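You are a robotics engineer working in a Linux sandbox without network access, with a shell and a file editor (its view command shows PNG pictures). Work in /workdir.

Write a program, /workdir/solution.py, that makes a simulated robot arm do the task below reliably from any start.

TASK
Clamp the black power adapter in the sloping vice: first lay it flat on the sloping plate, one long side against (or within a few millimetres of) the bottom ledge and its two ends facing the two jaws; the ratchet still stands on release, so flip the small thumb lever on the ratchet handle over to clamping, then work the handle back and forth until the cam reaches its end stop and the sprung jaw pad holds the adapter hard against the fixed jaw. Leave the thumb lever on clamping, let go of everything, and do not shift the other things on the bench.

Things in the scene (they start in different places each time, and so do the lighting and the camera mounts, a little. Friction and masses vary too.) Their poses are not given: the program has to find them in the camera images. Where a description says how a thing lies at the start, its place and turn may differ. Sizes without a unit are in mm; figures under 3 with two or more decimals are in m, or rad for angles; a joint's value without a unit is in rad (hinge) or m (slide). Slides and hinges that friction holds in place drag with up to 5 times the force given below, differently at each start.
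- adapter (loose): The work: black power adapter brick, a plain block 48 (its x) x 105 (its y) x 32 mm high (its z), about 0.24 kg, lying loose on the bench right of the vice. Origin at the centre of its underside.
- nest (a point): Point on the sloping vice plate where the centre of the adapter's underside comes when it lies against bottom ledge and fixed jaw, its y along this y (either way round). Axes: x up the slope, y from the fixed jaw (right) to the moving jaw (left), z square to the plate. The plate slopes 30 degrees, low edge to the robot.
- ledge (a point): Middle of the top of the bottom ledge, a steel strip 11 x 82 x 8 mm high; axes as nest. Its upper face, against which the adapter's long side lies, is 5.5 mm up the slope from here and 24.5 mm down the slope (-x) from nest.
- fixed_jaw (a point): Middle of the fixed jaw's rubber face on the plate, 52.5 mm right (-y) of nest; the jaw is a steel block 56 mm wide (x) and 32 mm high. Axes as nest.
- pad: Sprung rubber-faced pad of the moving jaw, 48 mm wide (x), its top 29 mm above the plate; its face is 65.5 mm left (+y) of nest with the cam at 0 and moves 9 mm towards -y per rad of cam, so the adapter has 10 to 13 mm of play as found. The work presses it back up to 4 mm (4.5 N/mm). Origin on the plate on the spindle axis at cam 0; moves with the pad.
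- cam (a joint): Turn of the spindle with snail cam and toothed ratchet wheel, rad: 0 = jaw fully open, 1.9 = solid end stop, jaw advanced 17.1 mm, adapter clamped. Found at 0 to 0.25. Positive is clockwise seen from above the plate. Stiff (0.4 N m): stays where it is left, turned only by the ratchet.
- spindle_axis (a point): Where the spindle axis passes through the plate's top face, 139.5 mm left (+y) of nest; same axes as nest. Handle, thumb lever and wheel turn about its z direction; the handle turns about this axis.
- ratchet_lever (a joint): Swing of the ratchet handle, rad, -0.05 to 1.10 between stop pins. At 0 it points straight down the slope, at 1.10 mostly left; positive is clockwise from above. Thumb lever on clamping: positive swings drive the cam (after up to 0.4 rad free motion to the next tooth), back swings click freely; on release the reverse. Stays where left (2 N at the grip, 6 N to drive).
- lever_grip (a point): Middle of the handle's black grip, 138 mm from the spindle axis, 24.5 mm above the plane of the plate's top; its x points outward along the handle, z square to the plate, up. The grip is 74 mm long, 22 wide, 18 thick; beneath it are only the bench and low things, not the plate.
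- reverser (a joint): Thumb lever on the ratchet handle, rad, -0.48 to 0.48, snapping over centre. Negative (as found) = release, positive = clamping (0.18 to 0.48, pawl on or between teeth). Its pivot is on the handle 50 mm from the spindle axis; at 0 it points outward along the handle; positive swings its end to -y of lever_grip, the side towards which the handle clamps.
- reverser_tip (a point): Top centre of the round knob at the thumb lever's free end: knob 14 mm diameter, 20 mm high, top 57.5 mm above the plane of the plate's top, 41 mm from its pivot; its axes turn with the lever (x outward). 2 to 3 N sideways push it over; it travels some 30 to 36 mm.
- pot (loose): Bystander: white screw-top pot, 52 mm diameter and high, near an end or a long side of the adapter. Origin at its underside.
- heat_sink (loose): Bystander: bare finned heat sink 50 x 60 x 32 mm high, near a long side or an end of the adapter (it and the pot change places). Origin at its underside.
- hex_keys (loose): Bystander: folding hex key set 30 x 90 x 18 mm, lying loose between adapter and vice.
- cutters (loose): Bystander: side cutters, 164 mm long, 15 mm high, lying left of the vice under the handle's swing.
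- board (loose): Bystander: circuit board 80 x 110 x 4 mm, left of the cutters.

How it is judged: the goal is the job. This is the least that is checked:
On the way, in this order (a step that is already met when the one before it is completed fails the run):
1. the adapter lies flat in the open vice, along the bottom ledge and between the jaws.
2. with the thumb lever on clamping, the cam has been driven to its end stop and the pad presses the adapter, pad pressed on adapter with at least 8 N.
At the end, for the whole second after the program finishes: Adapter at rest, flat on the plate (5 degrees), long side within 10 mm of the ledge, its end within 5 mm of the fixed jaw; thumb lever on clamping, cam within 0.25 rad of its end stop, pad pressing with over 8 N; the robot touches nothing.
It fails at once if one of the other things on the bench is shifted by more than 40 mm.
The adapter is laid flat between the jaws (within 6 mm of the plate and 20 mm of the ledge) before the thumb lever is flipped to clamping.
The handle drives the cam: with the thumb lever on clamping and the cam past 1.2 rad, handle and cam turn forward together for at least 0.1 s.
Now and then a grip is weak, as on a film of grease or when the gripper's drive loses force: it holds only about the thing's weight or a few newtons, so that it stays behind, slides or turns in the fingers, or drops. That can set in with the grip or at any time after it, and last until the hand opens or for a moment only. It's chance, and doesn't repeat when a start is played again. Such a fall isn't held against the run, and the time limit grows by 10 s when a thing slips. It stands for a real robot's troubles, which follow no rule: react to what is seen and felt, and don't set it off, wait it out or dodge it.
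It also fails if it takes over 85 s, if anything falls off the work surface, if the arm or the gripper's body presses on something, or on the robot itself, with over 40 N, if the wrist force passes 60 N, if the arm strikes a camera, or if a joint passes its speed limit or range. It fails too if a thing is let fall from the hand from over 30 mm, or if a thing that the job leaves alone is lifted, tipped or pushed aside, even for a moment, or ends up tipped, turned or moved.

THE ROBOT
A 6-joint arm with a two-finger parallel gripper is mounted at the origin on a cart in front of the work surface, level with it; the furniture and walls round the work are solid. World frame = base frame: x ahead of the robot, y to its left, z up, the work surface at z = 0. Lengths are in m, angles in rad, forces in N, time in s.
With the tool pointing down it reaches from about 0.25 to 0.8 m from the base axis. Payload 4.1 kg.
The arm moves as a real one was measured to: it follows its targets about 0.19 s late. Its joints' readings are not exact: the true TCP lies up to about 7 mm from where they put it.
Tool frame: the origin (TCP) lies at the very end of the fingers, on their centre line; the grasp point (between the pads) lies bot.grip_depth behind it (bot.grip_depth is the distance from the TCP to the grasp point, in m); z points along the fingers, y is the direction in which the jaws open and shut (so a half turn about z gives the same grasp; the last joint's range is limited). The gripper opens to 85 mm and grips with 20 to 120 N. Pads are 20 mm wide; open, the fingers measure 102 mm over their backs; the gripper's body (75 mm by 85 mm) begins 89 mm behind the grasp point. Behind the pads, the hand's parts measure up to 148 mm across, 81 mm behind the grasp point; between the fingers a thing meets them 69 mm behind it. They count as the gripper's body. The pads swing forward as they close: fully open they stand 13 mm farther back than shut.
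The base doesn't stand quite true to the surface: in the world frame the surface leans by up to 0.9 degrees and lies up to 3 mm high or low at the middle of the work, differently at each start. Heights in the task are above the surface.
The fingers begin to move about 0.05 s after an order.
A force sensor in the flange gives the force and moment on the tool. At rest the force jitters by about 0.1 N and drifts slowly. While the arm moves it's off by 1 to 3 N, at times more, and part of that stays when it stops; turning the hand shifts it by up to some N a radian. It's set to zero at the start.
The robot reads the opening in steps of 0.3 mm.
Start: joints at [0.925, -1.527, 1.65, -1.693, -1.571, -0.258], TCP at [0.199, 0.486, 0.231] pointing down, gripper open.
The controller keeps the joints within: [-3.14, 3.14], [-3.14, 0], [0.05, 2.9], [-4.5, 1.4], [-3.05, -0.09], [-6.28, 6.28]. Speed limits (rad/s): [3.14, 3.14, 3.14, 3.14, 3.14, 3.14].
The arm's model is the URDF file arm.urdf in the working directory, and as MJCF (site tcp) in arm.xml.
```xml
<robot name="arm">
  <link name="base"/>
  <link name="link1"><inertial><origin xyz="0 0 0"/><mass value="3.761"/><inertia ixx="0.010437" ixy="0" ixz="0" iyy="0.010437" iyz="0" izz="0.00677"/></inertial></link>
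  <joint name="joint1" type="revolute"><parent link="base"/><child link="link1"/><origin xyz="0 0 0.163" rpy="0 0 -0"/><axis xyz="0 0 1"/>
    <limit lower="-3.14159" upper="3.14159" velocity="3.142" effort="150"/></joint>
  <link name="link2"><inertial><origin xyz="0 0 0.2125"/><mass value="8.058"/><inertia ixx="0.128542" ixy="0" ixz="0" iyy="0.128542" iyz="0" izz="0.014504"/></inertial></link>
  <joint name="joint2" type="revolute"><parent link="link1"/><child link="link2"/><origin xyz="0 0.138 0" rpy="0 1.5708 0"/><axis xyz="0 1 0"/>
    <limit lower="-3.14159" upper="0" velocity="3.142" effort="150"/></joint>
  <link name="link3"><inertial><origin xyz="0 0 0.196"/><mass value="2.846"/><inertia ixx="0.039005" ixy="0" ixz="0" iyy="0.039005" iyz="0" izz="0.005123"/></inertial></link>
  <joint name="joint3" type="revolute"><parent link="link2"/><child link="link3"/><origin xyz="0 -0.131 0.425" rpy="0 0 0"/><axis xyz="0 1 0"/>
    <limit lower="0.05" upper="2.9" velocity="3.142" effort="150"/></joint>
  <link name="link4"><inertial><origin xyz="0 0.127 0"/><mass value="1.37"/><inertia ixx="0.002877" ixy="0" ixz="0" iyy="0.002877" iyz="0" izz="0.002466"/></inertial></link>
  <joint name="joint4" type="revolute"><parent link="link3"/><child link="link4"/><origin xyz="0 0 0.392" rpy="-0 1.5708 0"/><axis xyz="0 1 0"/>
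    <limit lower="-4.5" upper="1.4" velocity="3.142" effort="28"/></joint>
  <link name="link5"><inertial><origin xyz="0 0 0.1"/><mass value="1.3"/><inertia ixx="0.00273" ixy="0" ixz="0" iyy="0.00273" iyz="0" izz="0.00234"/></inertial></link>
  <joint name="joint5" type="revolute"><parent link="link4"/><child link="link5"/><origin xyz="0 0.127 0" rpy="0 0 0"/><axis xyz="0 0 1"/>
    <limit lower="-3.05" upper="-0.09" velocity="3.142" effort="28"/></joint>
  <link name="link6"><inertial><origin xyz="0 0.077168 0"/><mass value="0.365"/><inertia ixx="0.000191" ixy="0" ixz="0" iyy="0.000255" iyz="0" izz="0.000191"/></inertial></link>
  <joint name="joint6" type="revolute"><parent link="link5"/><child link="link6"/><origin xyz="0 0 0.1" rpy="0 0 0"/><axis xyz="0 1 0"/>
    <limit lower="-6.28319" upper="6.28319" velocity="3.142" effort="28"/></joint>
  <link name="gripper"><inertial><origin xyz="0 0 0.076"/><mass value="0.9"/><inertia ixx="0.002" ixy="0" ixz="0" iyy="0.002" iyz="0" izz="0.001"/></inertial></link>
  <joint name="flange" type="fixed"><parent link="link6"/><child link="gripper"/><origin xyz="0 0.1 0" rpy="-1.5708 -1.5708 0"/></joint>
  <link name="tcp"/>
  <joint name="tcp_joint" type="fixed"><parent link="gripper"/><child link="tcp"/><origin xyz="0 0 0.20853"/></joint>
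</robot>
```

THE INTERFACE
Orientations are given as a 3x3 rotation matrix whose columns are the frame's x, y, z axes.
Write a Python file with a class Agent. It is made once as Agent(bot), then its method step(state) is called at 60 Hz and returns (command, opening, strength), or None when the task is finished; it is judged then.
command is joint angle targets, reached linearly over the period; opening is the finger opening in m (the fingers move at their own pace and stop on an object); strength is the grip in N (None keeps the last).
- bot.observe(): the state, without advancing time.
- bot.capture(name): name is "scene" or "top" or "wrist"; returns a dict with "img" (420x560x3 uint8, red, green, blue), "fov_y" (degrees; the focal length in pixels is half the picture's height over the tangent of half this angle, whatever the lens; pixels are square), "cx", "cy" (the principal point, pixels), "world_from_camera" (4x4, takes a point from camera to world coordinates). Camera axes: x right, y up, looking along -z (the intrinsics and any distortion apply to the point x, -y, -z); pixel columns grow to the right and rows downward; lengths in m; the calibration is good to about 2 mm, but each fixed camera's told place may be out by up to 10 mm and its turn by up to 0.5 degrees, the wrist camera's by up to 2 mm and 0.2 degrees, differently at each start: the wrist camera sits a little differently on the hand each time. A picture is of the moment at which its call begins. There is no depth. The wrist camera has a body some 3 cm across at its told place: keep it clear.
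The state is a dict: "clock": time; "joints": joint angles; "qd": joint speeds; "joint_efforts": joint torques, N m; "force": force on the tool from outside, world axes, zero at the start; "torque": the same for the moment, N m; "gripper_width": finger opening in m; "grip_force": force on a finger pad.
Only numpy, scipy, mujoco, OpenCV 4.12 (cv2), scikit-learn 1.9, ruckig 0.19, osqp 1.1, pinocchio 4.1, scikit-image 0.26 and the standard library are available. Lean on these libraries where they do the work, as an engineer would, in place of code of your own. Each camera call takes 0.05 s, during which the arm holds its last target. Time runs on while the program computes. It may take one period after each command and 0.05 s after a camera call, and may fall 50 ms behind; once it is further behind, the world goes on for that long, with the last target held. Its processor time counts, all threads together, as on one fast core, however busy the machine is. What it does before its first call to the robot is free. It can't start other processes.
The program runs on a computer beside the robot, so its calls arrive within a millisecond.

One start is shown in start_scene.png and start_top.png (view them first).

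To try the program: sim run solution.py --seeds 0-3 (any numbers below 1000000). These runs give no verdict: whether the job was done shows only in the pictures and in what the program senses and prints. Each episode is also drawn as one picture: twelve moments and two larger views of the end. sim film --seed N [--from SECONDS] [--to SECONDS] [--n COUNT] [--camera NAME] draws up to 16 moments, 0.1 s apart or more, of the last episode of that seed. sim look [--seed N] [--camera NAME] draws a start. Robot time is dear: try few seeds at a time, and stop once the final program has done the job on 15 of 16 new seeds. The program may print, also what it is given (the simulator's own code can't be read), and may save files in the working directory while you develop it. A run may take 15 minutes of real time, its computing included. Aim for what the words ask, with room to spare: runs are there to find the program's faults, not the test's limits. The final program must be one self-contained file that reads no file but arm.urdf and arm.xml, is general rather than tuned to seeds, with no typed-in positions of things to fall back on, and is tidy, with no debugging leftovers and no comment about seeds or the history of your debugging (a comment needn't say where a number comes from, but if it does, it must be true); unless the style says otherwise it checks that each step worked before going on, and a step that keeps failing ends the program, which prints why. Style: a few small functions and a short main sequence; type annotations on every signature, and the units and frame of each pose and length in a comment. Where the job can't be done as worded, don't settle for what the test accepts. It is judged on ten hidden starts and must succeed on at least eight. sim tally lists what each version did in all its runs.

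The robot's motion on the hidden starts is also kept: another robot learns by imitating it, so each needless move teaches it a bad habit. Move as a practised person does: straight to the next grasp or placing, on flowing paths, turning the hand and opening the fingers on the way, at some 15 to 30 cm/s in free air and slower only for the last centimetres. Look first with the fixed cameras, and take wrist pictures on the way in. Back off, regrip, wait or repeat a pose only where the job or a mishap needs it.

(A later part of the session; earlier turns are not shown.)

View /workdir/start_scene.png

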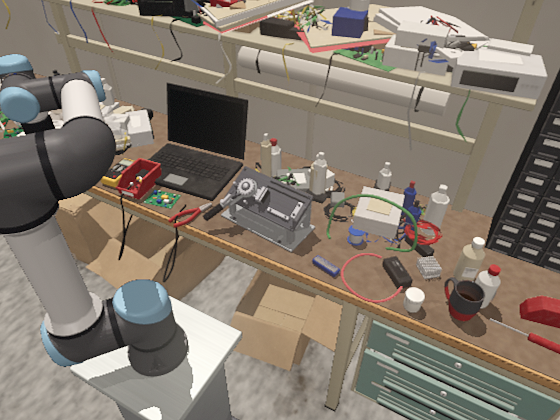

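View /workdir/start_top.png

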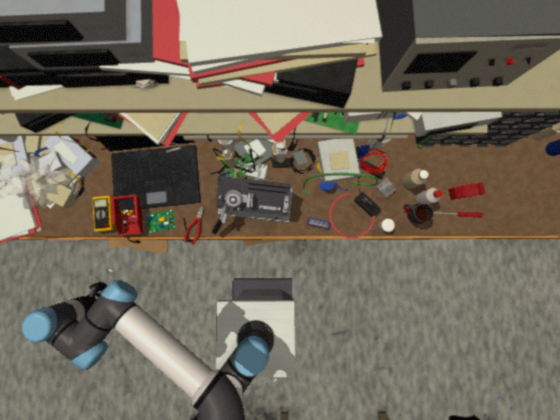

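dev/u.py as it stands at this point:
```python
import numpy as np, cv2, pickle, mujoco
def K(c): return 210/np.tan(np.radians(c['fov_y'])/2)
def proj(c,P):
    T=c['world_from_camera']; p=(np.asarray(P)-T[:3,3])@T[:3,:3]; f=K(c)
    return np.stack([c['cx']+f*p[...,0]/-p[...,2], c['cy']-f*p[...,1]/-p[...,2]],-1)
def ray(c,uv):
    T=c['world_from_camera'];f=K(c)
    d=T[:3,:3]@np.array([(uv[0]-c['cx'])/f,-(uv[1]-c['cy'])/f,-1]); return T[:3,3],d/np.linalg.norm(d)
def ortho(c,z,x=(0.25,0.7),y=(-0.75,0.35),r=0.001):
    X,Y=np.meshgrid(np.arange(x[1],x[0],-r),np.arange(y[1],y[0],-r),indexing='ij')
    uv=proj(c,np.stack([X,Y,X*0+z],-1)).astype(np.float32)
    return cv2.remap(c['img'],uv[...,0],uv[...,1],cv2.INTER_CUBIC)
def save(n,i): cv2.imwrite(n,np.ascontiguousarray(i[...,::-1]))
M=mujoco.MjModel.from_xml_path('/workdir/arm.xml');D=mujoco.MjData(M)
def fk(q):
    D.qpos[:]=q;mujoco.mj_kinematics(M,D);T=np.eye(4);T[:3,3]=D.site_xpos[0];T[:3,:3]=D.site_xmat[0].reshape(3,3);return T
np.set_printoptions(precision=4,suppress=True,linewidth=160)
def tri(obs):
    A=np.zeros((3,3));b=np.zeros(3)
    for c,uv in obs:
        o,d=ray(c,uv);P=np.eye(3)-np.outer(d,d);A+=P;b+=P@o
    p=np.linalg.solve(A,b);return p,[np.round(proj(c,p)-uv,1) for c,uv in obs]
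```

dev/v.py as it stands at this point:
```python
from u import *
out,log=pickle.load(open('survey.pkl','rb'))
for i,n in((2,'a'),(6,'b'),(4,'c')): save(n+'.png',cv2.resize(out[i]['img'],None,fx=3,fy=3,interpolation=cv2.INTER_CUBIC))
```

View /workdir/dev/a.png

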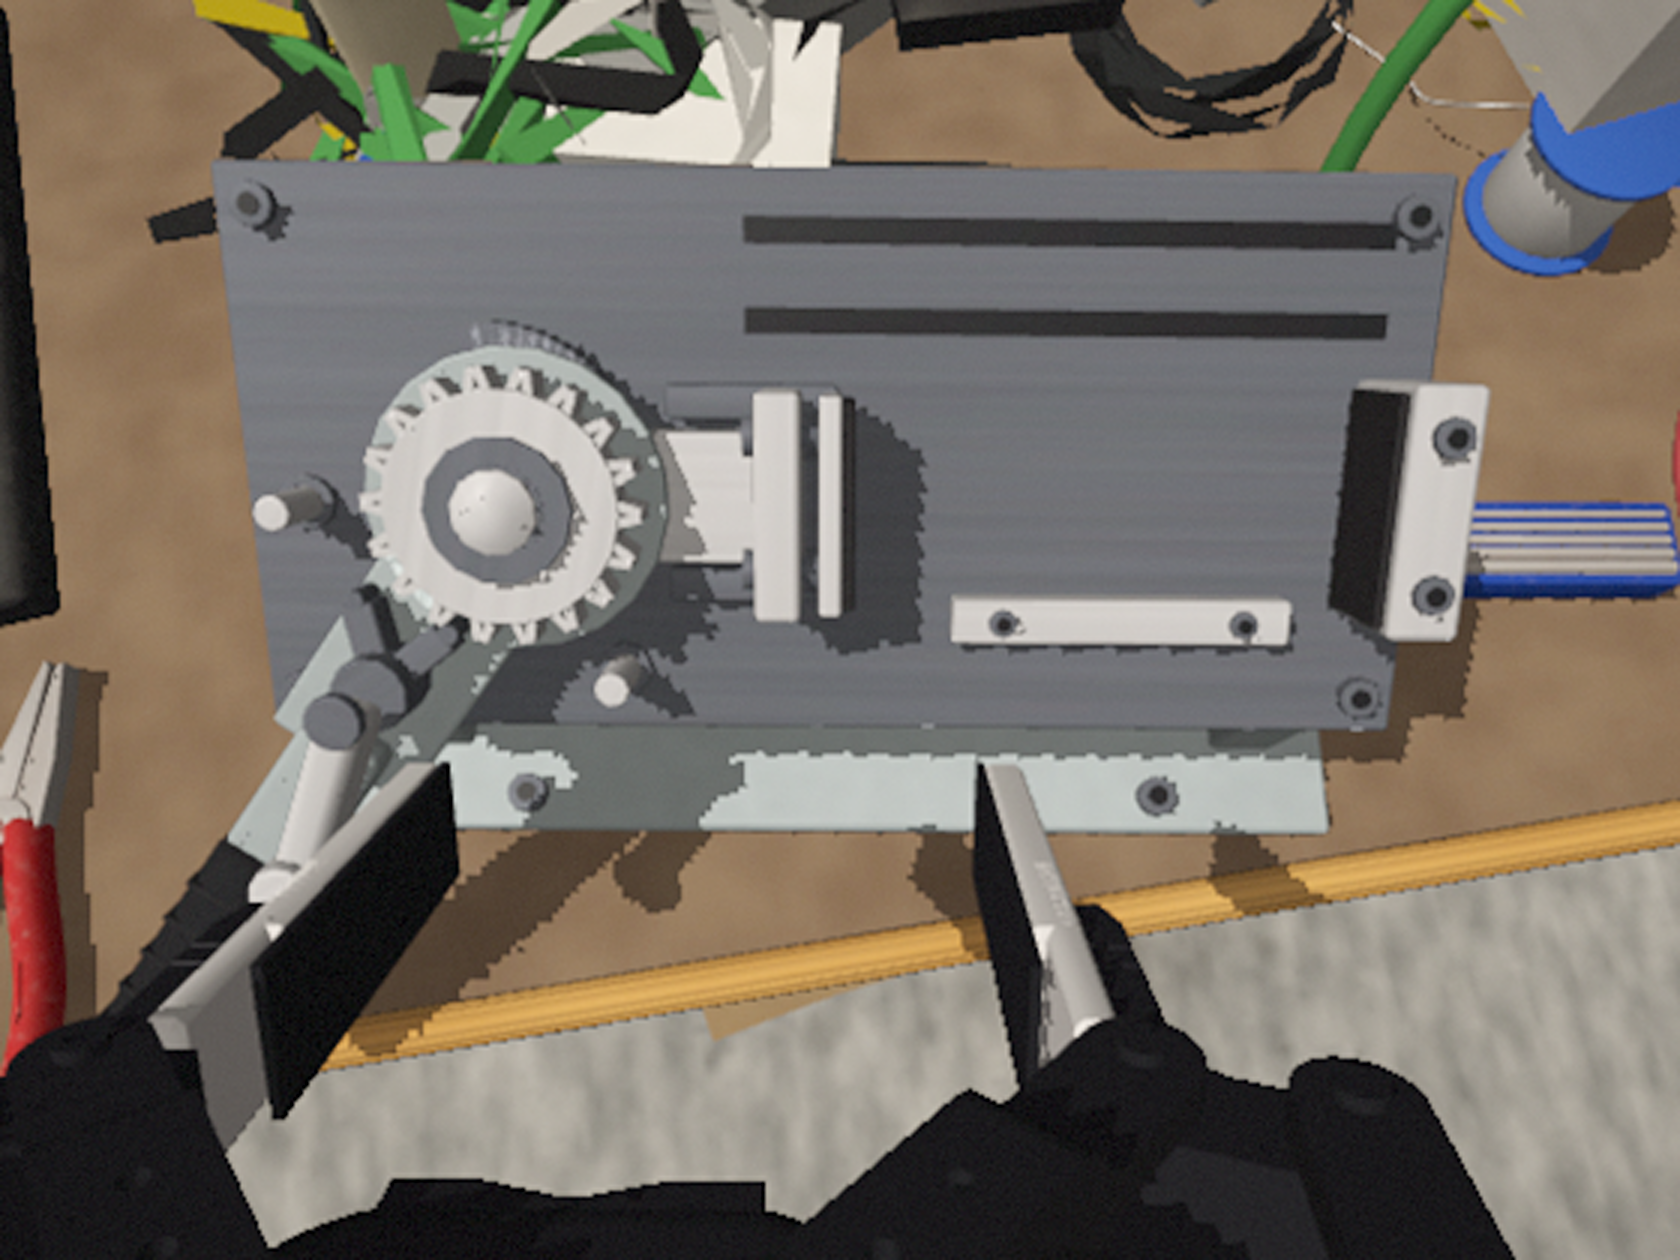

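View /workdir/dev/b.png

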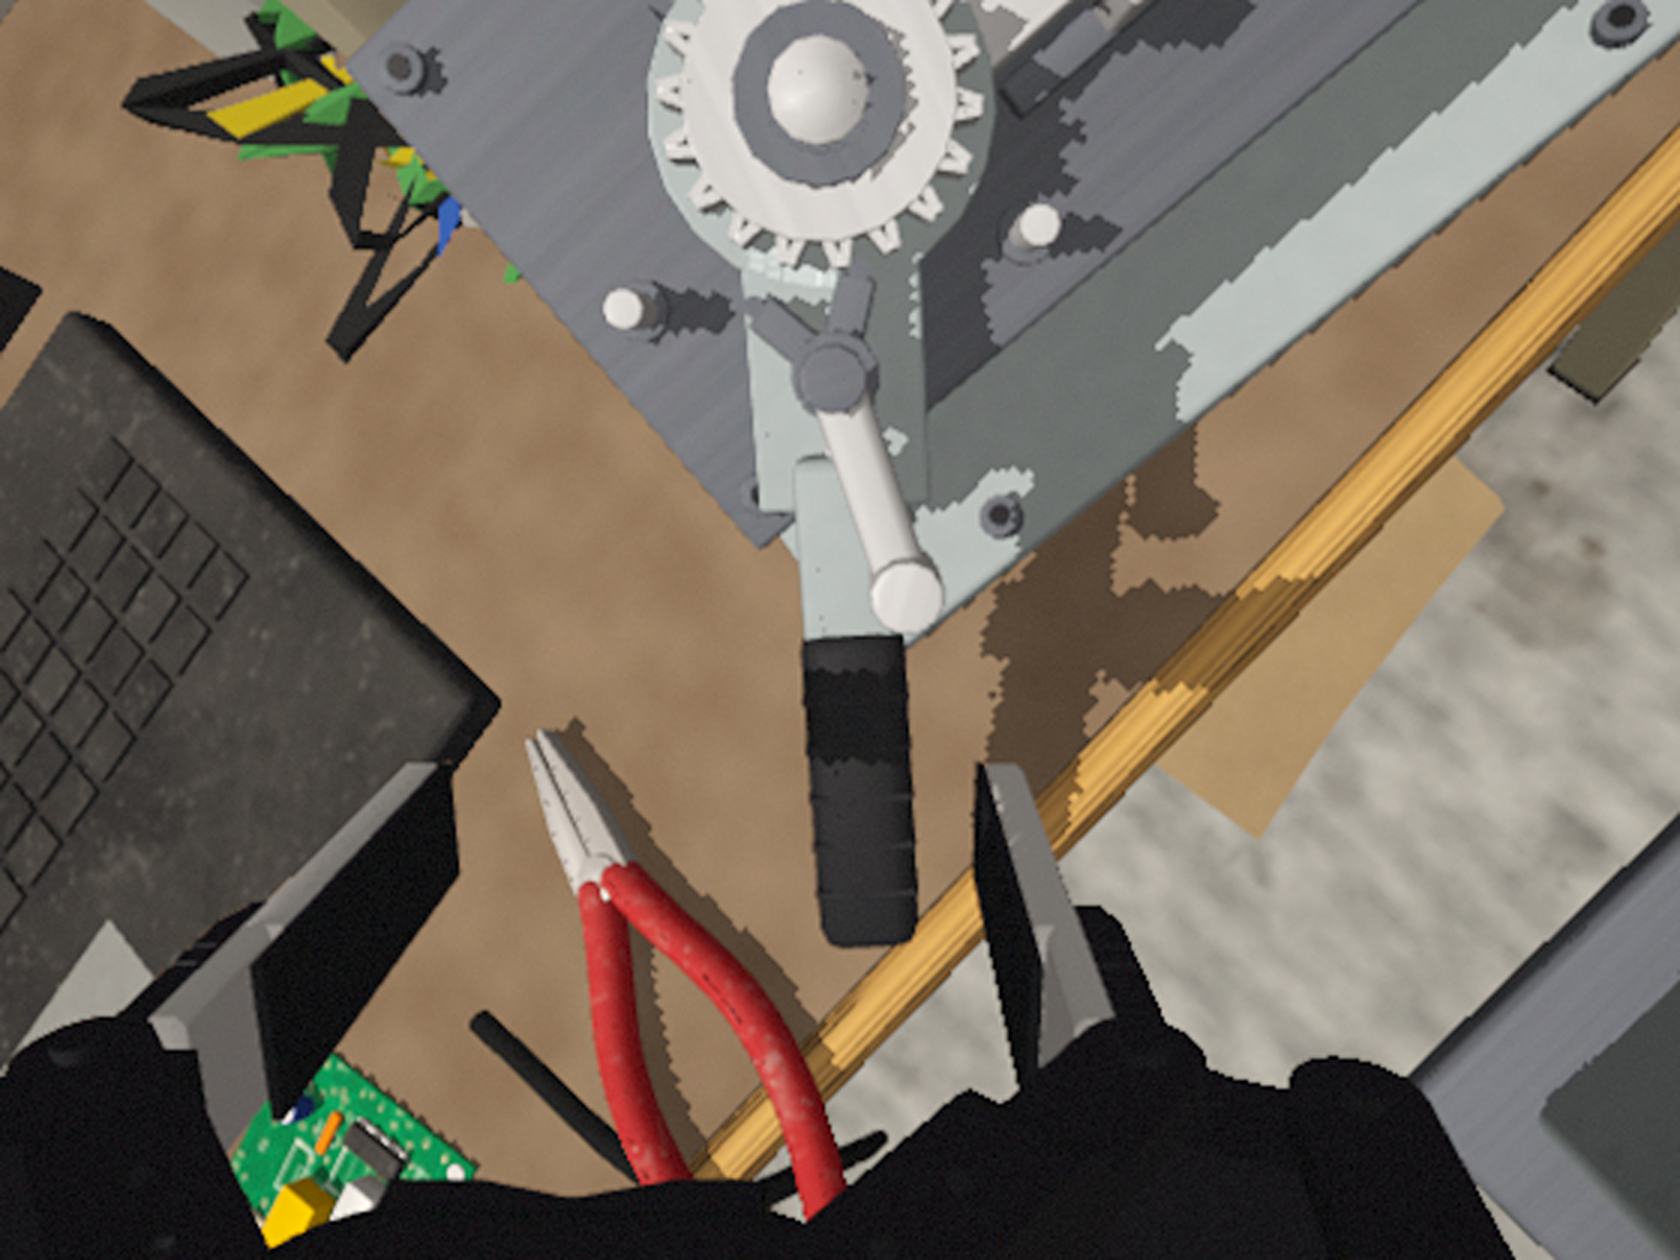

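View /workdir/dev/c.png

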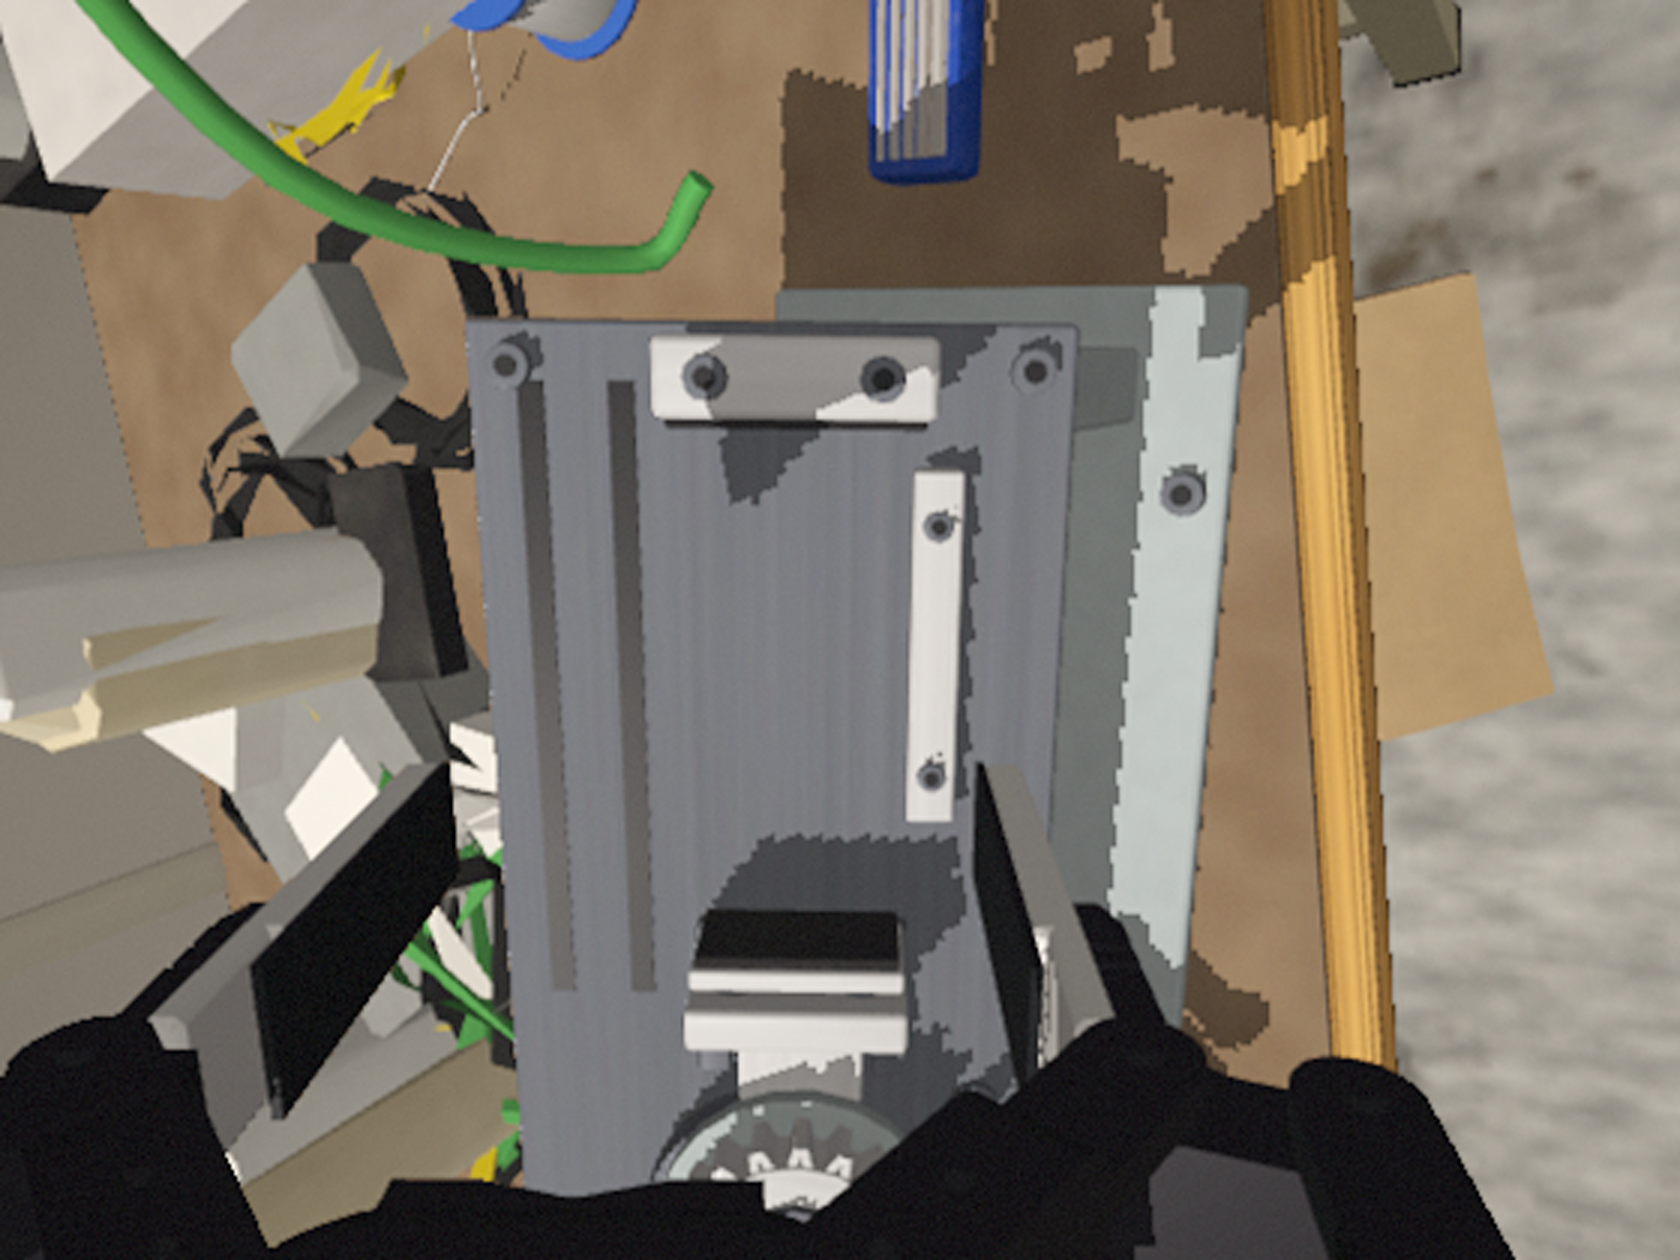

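```bash
cd /workdir/dev; cat > v.py <<'E'
from u import *
from scipy.optimize import least_squares
from scipy.spatial.transform import Rotation as Ro
out,log=pickle.load(open('survey.pkl','rb'))
N=None
F={'TL':((N,N,0),{2:(214,161),6:(347,68)}),'TR':((N,N,0),{2:(1456,175),4:(468,319)}),'BR':((N,N,0),{2:(1387,729),4:(1078,326)}),'BL':((N,N,0),{6:(760,548)}),
's1a':((N,N,0),{2:(744,215),4:(551,991)}),'s1b':((N,N,0),{2:(744,241),4:(577,991)}),'s2a':((N,N,0),{2:(745,308),4:(632,991)}),'s2b':((N,N,0),{2:(745,332),4:(657,991)}),'s2c':((N,N,0),{2:(1387,315),4:(608,381)}),'s2d':((N,N,0),{2:(1385,338),4:(634,381)}),
'l1':((-24.5,N,8),{2:(951,598),4:(906,821)}),'l2':((-24.5,N,8),{2:(1291,601),4:(915,471)}),'l3':((-35.5,N,8),{2:(1288,645),4:(965,471)}),'l4':((-35.5,N,8),{2:(951,642),4:(952,821)}),
'j1':((28,N,32),{2:(1410,386),4:(653,420)}),'j2':((28,N,32),{2:(1489,386),4:(651,337)}),'j3':((-28,N,32),{2:(1455,640),4:(939,337)}),'j4':((-28,N,32),{2:(1383,638),4:(936,420)}),
'cap':((0,139.5,N),{2:(491,512),6:(816,90)}),'washer':((0,139.5,N),{2:(497,511),6:(819,93)}),'p1':((N,N,N),{2:(272,513),6:(623,309)}),'p2':((N,N,N),{2:(611,690),6:(1040,226)}),
'bTL':((N,N,N),{2:(248,203),6:(400,67)}),'bTR':((N,N,N),{2:(1421,215),4:(505,365)}),'bBR':((N,N,N),{2:(1361,699),4:(1036,372)}),
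'knob':((N,N,57.5),{6:(907,598)}),'piv':((N,N,N),{6:(831,377),2:(333,721)}),'g1':((N,N,33.5),{6:(804,641)}),'g2':((N,N,33.5),{6:(903,637)}),'g3':((N,N,33.5),{6:(826,946)}),'g4':((N,N,33.5),{6:(915,942)}),
'rub1':((N,N,0),{2:(1330,606)}),'rub2':((N,-52.5,N),{2:(1354,388)}),'base':((N,N,N),{2:(1328,833),4:(1248,286)})}
def un(x):
    k=6;P={}
    for n,(p,o) in F.items():
        v=[]
        for a in p:
            if a is None: v.append(x[k]);k+=1
            else: v.append(a)
        P[n]=np.array(v,float)
    return Ro.from_euler('ZYX',x[3:6],degrees=True).as_matrix(),x[:3],P
def res(x):
    R,t,P=un(x);return np.concatenate([proj(out[i],t+R@P[n]/1000)-(np.array(uv)-1)/3 for n,(p,o) in F.items() for i,uv in o.items()])
nf=sum(a is None for p,o in F.values() for a in p)
s=least_squares(res,np.r_[.52,-.08,.09,-9,-30,0,np.zeros(nf)],x_scale=np.r_[[.001]*3,np.ones(3+nf)])
R,t,P=un(s.x);print(s.x[:6],s.fun.std(),abs(s.fun).max())
for n in P:print(n,P[n].round(1))
pickle.dump((R,t),open('pose2.pkl','wb'))
E
python v.py
```

```text
[  0.5005  -0.0847   0.1011  -9.4037 -30.628    0.7239] 0.8528338138364772 2.9308895852421983
TL [ 70.1 206.4   0. ]
TR [ 70.8 -70.    0. ]
BR [-59.5 -70.3   0. ]
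BL [-59.7 207.7   0. ]
s1a [61.8 89.3  0. ]
s1b [55.9 89.4  0. ]
s2a [41.8 89.4  0. ]
s2b [36.1 89.5  0. ]
s2c [ 41.2 -57.8   0. ]
s2d [ 35.9 -57.9   0. ]
l1 [-24.5  41.    8. ]
l2 [-24.5 -39.8   8. ]
l3 [-35.5 -40.    8. ]
l4 [-35.5  40.8   8. ]
j1 [ 28.  -50.9  32. ]
j2 [ 28.  -66.7  32. ]
j3 [-28.  -67.4  32. ]
j4 [-28.  -51.8  32. ]
cap [  0.  139.5  36.1]
washer [  0.  139.5  32.7]
p1 [ -3.6 193.7  18.1]
p2 [-44.3 120.1  19.7]
bTL [ 62.6 198.8   0.3]
bTR [ 62.2 -60.9   4.5]
bBR [-49.5 -60.3   7.3]
knob [-77.3 183.3  57.5]
piv [-39.2 168.9  54.4]
g1 [-76.3 207.5  33.5]
g2 [-88.5 191.6  33.5]
g3 [-131.9  248.4   33.5]
g4 [-143.7  233.    33.5]
rub1 [-28.6 -53.    0. ]
rub2 [ 23.9 -52.5  -0.1]
base [-109.9  -80.   -44.1]
```

```bash
cd /workdir/dev; cat >> v.py <<'E'
def res2(x,usek):
    R,t,P=un(x[:-21]);e=x[-21:];r=[]
    for n,(p,o) in F.items():
        for i,uv in o.items():
            d=e[i*3-6:i*3];X=t+Ro.from_rotvec(np.radians(d[:3])).apply(R@P[n]/1000)+d[3:]/1000
            c=out[i];w=proj(c,X)-[c['cx'],c['cy']];w=w*(1+usek*e[18]*(w@w)/K(c)**2)+[c['cx'],c['cy']]
            r.append(w-(np.array(uv)-1)/3)
    return np.r_[np.concatenate(r),e[:18]*np.tile([.6,.6,.6,.15,.15,.15],3),e[18:]*.01]
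for k in 0,1:
  s2=least_squares(res2,np.r_[s.x,np.zeros(21)],args=(k,),x_scale=np.r_[[.001]*3,np.ones(3+nf+21)])
  R,t,P=un(s2.x);print(s2.x[:6],s2.x[-21:].round(2),s2.fun.std(),abs(s2.fun).max())
  for n in P:print(n,P[n].round(1),end=' ')
  print()
E
python v.py | tail -n 8
```

```text
g4 [-143.7  233.    33.5]
rub1 [-28.6 -53.    0. ]
rub2 [ 23.9 -52.5  -0.1]
base [-109.9  -80.   -44.1]
[  0.5039  -0.083    0.0933  -9.5581 -28.7914   0.4625] [-0.45 -0.13 -0.23 -1.12 -0.43 -1.4   0.72 -0.24  0.45  1.13  3.7   1.76 -0.27  0.37 -0.22 -0.01 -3.27 -0.36  0.   -0.    0.  ] 0.215659517106849 0.5550955516557908
TL [ 75.3 211.1   0. ] TR [ 74.5 -76.1   0. ] BR [-60. -76.   0.] BL [-60.4 210.2   0. ] s1a [64.7 88.8  0. ] s1b [58.5 88.8  0. ] s2a [43.8 88.7  0. ] s2b [37.9 88.7  0. ] s2c [ 43.6 -63.4   0. ] s2d [ 38.1 -63.5   0. ] l1 [-24.5  38.    8. ] l2 [-24.5 -44.8   8. ] l3 [-35.5 -45.    8. ] l4 [-35.5  37.8   8. ] j1 [ 28.  -56.5  32. ] j2 [ 28.  -72.9  32. ] j3 [-28.  -73.2  32. ] j4 [-28.  -57.3  32. ] cap [  0.  139.5  40.1] washer [  0.  139.5  36.6] p1 [ -3.2 195.5  22.3] p2 [-44.8 119.6  21.8] bTL [ 65.5 201.1   6.4] bTR [ 65.3 -66.6   4.9] bBR [-50.6 -66.2   4.7] knob [-81.  184.3  57.5] piv [-41.  169.5  58. ] g1 [-79.  209.6  33.5] g2 [-91.4 193.   33.5] g3 [-136.1  251.3   33.5] g4 [-147.9  235.1   33.5] rub1 [-27.5 -57.8   0. ] rub2 [ 26.7 -52.5  12.6] base [-112.6  -87.5  -53.7] 
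[  0.5041  -0.0829   0.0916  -9.7339 -28.4712   0.4899] [-0.38 -0.04 -0.13 -0.69 -0.86 -1.92  0.51 -0.17  0.49  1.34  3.71  2.66 -0.12  0.22 -0.36 -0.66 -2.84 -0.74  0.02 -0.   -0.  ] 0.20842797406267288 0.5560677575892211
TL [ 74.8 211.4   0. ] TR [ 74.6 -75.9   0. ] BR [-59.8 -76.    0. ] BL [-60.3 209.7   0. ] s1a [65.  89.4  0. ] s1b [58.9 89.4  0. ] s2a [44.2 89.2  0. ] s2b [38.2 89.2  0. ] s2c [ 43.9 -63.4   0. ] s2d [ 38.3 -63.5   0. ] l1 [-24.5  38.2   8. ] l2 [-24.5 -44.9   8. ] l3 [-35.5 -45.2   8. ] l4 [-35.5  37.9   8. ] j1 [ 28.  -56.6  32. ] j2 [ 28.  -72.9  32. ] j3 [-28.  -73.3  32. ] j4 [-28.  -57.4  32. ] cap [  0.  139.5  42.6] washer [  0.  139.5  39.1] p1 [ -3.2 195.   24.4] p2 [-44.2 119.5  25. ] bTL [ 65.  201.3   6.8] bTR [ 65.5 -66.5   4.9] bBR [-50.4 -66.3   4.8] knob [-81.  183.6  57.5] piv [-40.8 168.8  60.7] g1 [-79.  209.   33.5] g2 [-91.4 192.2  33.5] g3 [-136.6  250.3   33.5] g4 [-148.2  234.1   33.5] rub1 [-27.3 -58.    0. ] rub2 [ 26.9 -52.5  12.9] base [-111.4  -86.9  -52.6]
```

```bash
cd /workdir/dev; cat > cal.py <<'E'
from u import *
from scipy.optimize import least_squares
from scipy.spatial.transform import Rotation as Ro
out,log=pickle.load(open('survey.pkl','rb'))
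names='s1a s1b s2a s2b sy0 sy1 ly0 ly1 jy0 jy1 wr wz px0 px1 py0 py1 lx0 lx1 jx0 jx1 wx wy lz jz'.split()
m0=np.array([58.5,64.5,38,44,-61,89,-42,40,-70,-54.5,17,36,-60,75,-73,210,-35.5,-24.5,-28,28,0,139.5,8,32.])
sg=np.array([9]*16+[.3]*4+[.1,.1,.1,.1])
def rect(x0,x1,y0,y1,z,sign,solid,n=10):
    c=np.array([[x0,y0,z],[x1,y0,z],[x1,y1,z],[x0,y1,z]]);P=[];T=[]
    for i,t in enumerate([(1,0,0),(0,1,0),(-1,0,0),(0,-1,0)]):
        k=n if i%2 else 4
        u=np.linspace(.15,.85,k)[:,None];P.append(c[i]*(1-u)+c[(i+1)%4]*u);T+= [t]*k
    P=np.vstack(P);return np.c_[P,np.array(T),np.full(len(P),sign),np.full(len(P),solid)]
def model(m):
    d=dict(zip(names,m));a=np.linspace(0,6.283,32,endpoint=False)
    return np.vstack([rect(d['s1a'],d['s1b'],d['sy0'],d['sy1'],0,-1,0),rect(d['s2a'],d['s2b'],d['sy0'],d['sy1'],0,-1,0),rect(d['lx0'],d['lx1'],d['ly0'],d['ly1'],d['lz'],1,1),rect(d['jx0'],d['jx1'],d['jy0'],d['jy1'],d['jz'],1,0),rect(d['px0'],d['px1'],d['py0'],d['py1'],0,0,1),
      np.c_[d['wx']+d['wr']*np.cos(a),d['wy']+d['wr']*np.sin(a),a*0+d['wz'],-np.sin(a),np.cos(a),a*0,a*0-1,a*0]])
def pose(x): return Ro.from_euler('ZYX',x[3:],degrees=True).as_matrix(),x[:3]/1000
X=np.tile([503.,-84,96,-9.5,-29.5,.5],(9,1));m=m0.copy()
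for rng in (8,6,4,3,2,2,2):
    E=model(m);obs=[]
    for i in range(9):
        c=out[i];R,t=pose(X[i]);P=E[:,:3]@R.T/1000+t;T=E[:,3:6]@R.T
        uv=proj(c,P);tt=proj(c,P+T*.001)-uv;tt/=np.linalg.norm(tt,axis=1)[:,None];n=np.c_[tt[:,1],-tt[:,0]]
        s=np.arange(-rng-1,rng+1.1,.5);S=(uv[:,None]+n[:,None]*s[:,None]).astype(np.float32)
        g=cv2.remap(cv2.GaussianBlur(c['img'].astype(np.float32).mean(2),(0,0),.7),S[...,0],S[...,1],cv2.INTER_LINEAR)
        g=g[:,2:]-g[:,:-2];g=np.where(E[:,6:7]==0,abs(g),g*E[:,6:7]);k=g[:,1:-1].argmax(1)+1;r=np.arange(len(g))
        a,b,cc=g[r,k-1],g[r,k],g[r,k+1];off=s[k+1]+.25*np.clip((a-cc)/(a-2*b+cc-1e-6),-2,2)
        outw=np.cross(T,R[:,2]);hid=((c['world_from_camera'][:3,3]-P)*outw).sum(1)<0.005
        ok=(b>5)&(uv>4).all(1)&(uv<[555,330]).all(1)&(hid|(E[:,7]==0))
        obs.append((ok,(uv+n*off[:,None])[ok],n[ok]))
    def res(x):
        mm=x[:len(m)];E=model(mm);r=[(mm-m0)/sg*.5]
        for i in range(9):
            xx=x[len(m)+6*i:][:6];R,t=pose(xx);ok,uv,n=obs[i]
            r.append(((proj(out[i],E[ok,:3]@R.T/1000+t)-uv)*n).sum(1));r.append((xx[4:]-[-30,0])*.3)
        return np.concatenate(r)
    s=least_squares(res,np.r_[m,X.ravel()],loss='cauchy',f_scale=rng/5,max_nfev=25);m=s.x[:len(m)];X=s.x[len(m):].reshape(9,6)
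print(dict(zip(names,m.round(1).tolist())));print(X.round(2),np.median(abs(s.fun)))
pickle.dump(X,open('X.pkl','wb'))
ims=[]
for i in range(9):
    im=cv2.resize(out[i]['img'],None,fx=1,fy=1);R,t=pose(X[i])
    for p in proj(out[i],model(m)[obs[i][0],:3]@R.T/1000+t): cv2.circle(im,tuple(np.round(p).astype(int)),1,(255,0,0),-1)
    ims.append(im)
save('a.png',np.vstack([np.hstack(ims[i:i+3]) for i in range(0,9,3)]))
E
python cal.py
```

View /workdir/dev/a.png

```text
{'s1a': 58.7, 's1b': 64.8, 's2a': 38.2, 's2b': 44.2, 'sy0': -65.5, 'sy1': 88.4, 'ly0': -46.9, 'ly1': 37.2, 'jy0': -75.2, 'jy1': -58.9, 'wr': 16.7, 'wz': 34.8, 'px0': -60.4, 'px1': 75.8, 'py0': -79.0, 'py1': 211.2, 'lx0': -36.1, 'lx1': -24.5, 'jx0': -28.1, 'jx1': 29.1, 'wx': 0.0, 'wy': 139.5, 'lz': 7.4, 'jz': 32.0}
[[504.47 -87.85  87.76  -9.38 -29.83   0.23]
 [505.15 -82.78  87.18  -9.59 -30.     0.58]
 [503.87 -82.82  89.53  -9.54 -29.85   0.27]
 [503.75 -79.43  90.82  -9.84 -29.58   1.51]
 [507.63 -77.34  92.25  -9.64 -29.99   1.72]
 [507.07 -84.26  93.27  -9.45 -28.91   0.03]
 [504.59 -87.21  95.84  -8.7  -29.53  -0.62]
 [498.59 -84.    91.08  -9.46 -29.41   0.6 ]
 [497.52 -79.68  91.62  -9.45 -29.19   0.55]] 0.1703756911184392
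```

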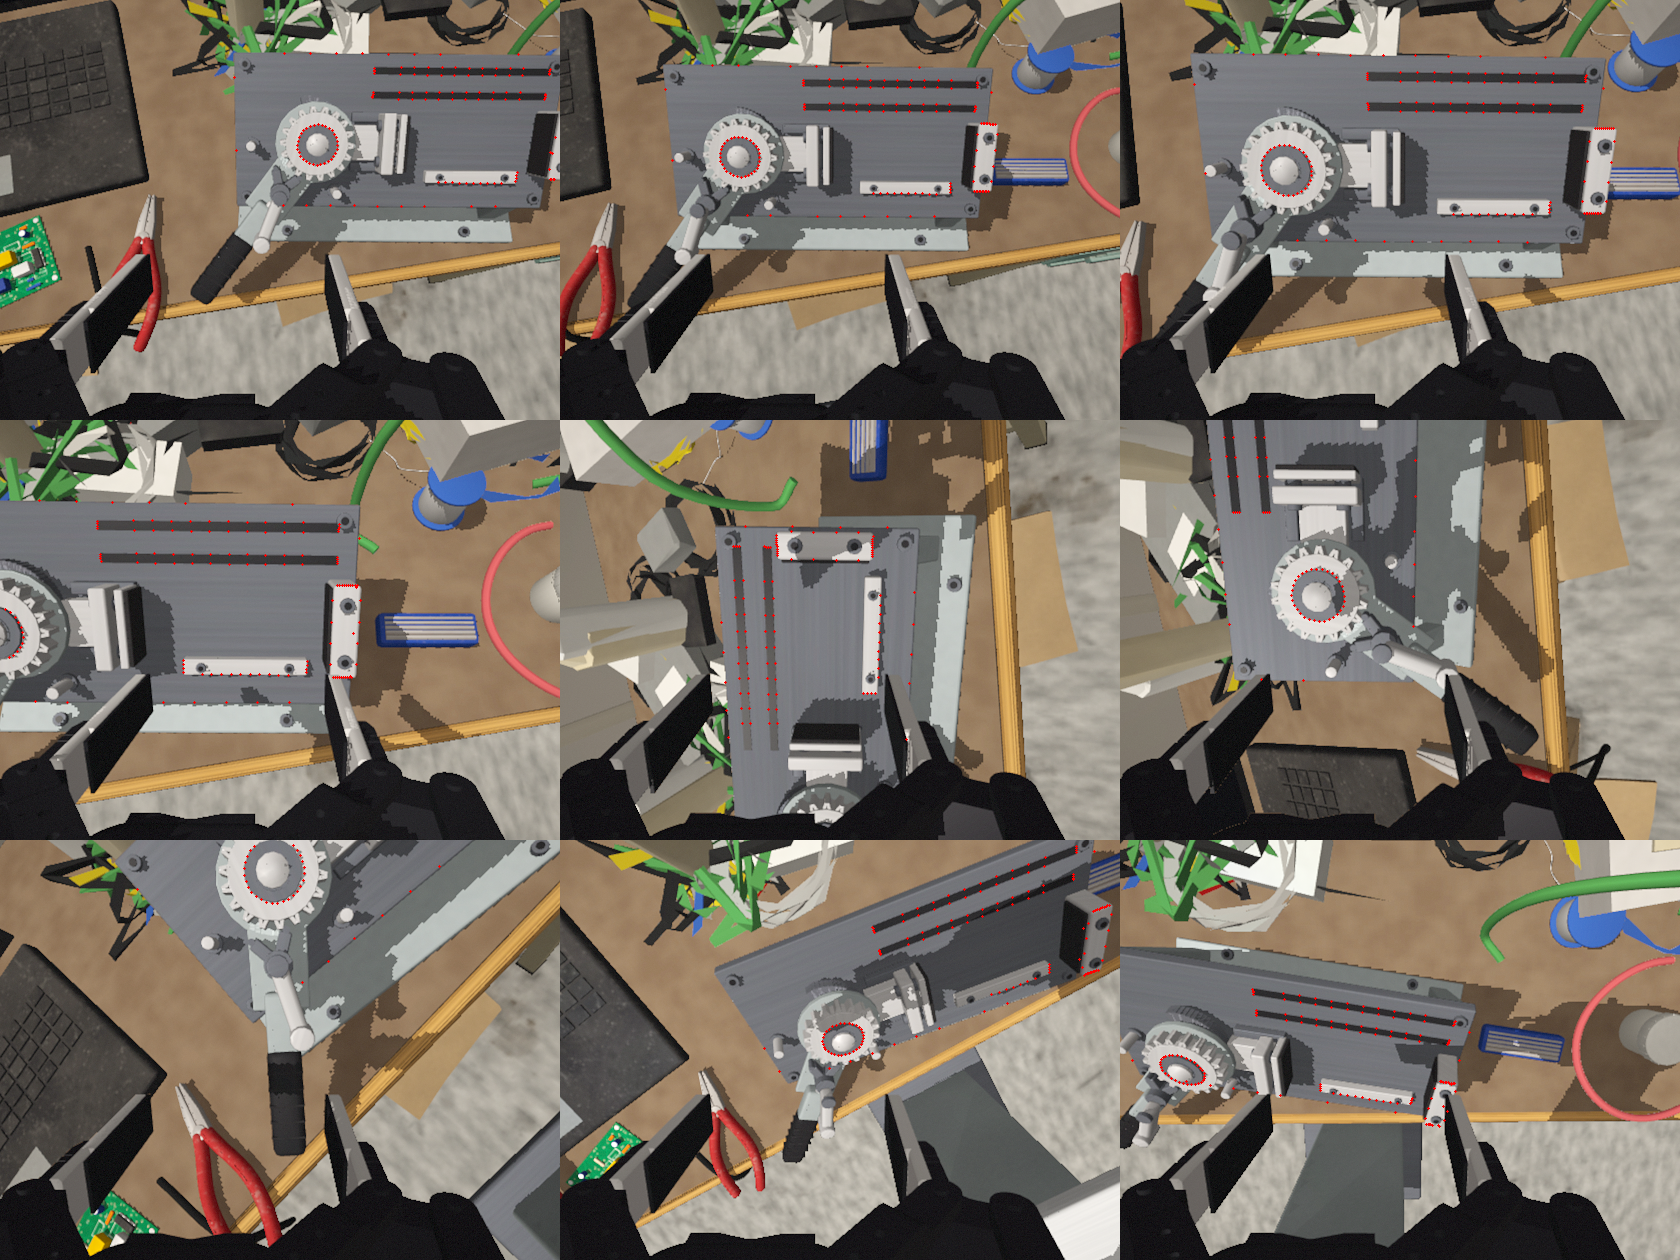

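```bash
cd /workdir/dev; python - <<'E'
s=open('cal.py').read()
s=s.replace("sg=np.array([9]*16+[.3]*4+[.1,.1,.1,.1])","sg=np.array([9]*16+[.2]*4+[.01,.01,.05,.01]);m0[6:8]=-41,41;sg[6:8]=.02;m0=np.r_[m0,0];sg=np.r_[sg,1e3 if len(sys.argv)>1 else 1e-2];names.append('k')\np0=proj\nkk=[0]\ndef proj(c,P):\n    w=p0(c,P)-[c['cx'],c['cy']];return w*(1+kk[0]*.01*(w*w).sum(-1,keepdims=True)/K(c)**2)+[c['cx'],c['cy']]")
s=s.replace("mm=x[:len(m)];","mm=x[:len(m)];kk[0]=mm[-1];").replace("from u","import sys\nfrom u").replace("loss='cauchy',f_scale=rng/5,max_nfev=25","max_nfev=25").replace("r.append(((proj(out[i],E[ok,:3]@R.T/1000+t)-uv)*n).sum(1));","e=((proj(out[i],E[ok,:3]@R.T/1000+t)-uv)*n).sum(1);r.append(np.sign(e)*rng/5*np.sqrt(np.log1p((e*5/rng)**2)));").replace("np.median(abs(s.fun))","np.median(abs(s.fun)),s.cost")
open('cal.py','w').write(s)
E
python cal.py k; python cal.py
```

```text
{'s1a': 56.2, 's1b': 62.1, 's2a': 36.4, 's2b': 42.2, 'sy0': -59.0, 'sy1': 90.1, 'ly0': -41.0, 'ly1': 41.0, 'jy0': -68.2, 'jy1': -52.4, 'wr': 16.1, 'wz': 34.6, 'px0': -59.7, 'px1': 72.8, 'py0': -72.0, 'py1': 208.8, 'lx0': -35.7, 'lx1': -24.5, 'jx0': -27.5, 'jx1': 27.9, 'wx': -0.0, 'wy': 139.5, 'lz': 8.0, 'jz': 32.0, 'k': -0.0}
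[[500.78 -86.57  97.64  -9.34 -30.67   0.04]
 [501.15 -85.04  97.3   -9.52 -30.74   0.58]
 [500.97 -84.99  97.7   -9.52 -30.6    0.46]
 [501.51 -84.63  98.21  -9.91 -30.13   1.85]
 [503.33 -83.73  98.48  -9.58 -30.93   1.92]
 [501.38 -84.91 100.3   -9.36 -29.64  -0.14]
 [503.2  -85.69  96.55  -9.05 -29.55   0.66]
 [500.83 -85.22 101.32  -9.51 -29.98   0.74]
 [500.65 -85.32 101.37  -9.62 -29.64   0.89]] 0.17454767675538924 53.1019328846408
{'s1a': 56.2, 's1b': 62.1, 's2a': 36.4, 's2b': 42.2, 'sy0': -59.0, 'sy1': 90.1, 'ly0': -41.0, 'ly1': 41.0, 'jy0': -68.2, 'jy1': -52.5, 'wr': 16.1, 'wz': 34.7, 'px0': -59.6, 'px1': 72.7, 'py0': -72.0, 'py1': 208.9, 'lx0': -35.7, 'lx1': -24.5, 'jx0': -27.5, 'jx1': 27.8, 'wx': -0.0, 'wy': 139.5, 'lz': 8.0, 'jz': 32.0, 'k': -0.0}
[[500.85 -86.62  97.49  -9.36 -30.71   0.03]
 [501.17 -85.08  97.26  -9.52 -30.64   0.6 ]
 [501.06 -85.03  97.58  -9.5  -30.56   0.42]
 [501.52 -84.63  98.21  -9.87 -30.09   1.69]
 [503.32 -83.74  98.52  -9.62 -30.89   1.76]
 [501.51 -84.93 100.16  -9.31 -29.72  -0.06]
 [503.74 -85.59  95.93  -8.88 -29.24   0.85]
 [500.8  -85.25 101.23  -9.54 -29.99   0.7 ]
 [500.63 -85.33 101.35  -9.57 -29.62   0.82]] 0.1710566740702394 52.36971811832115
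```

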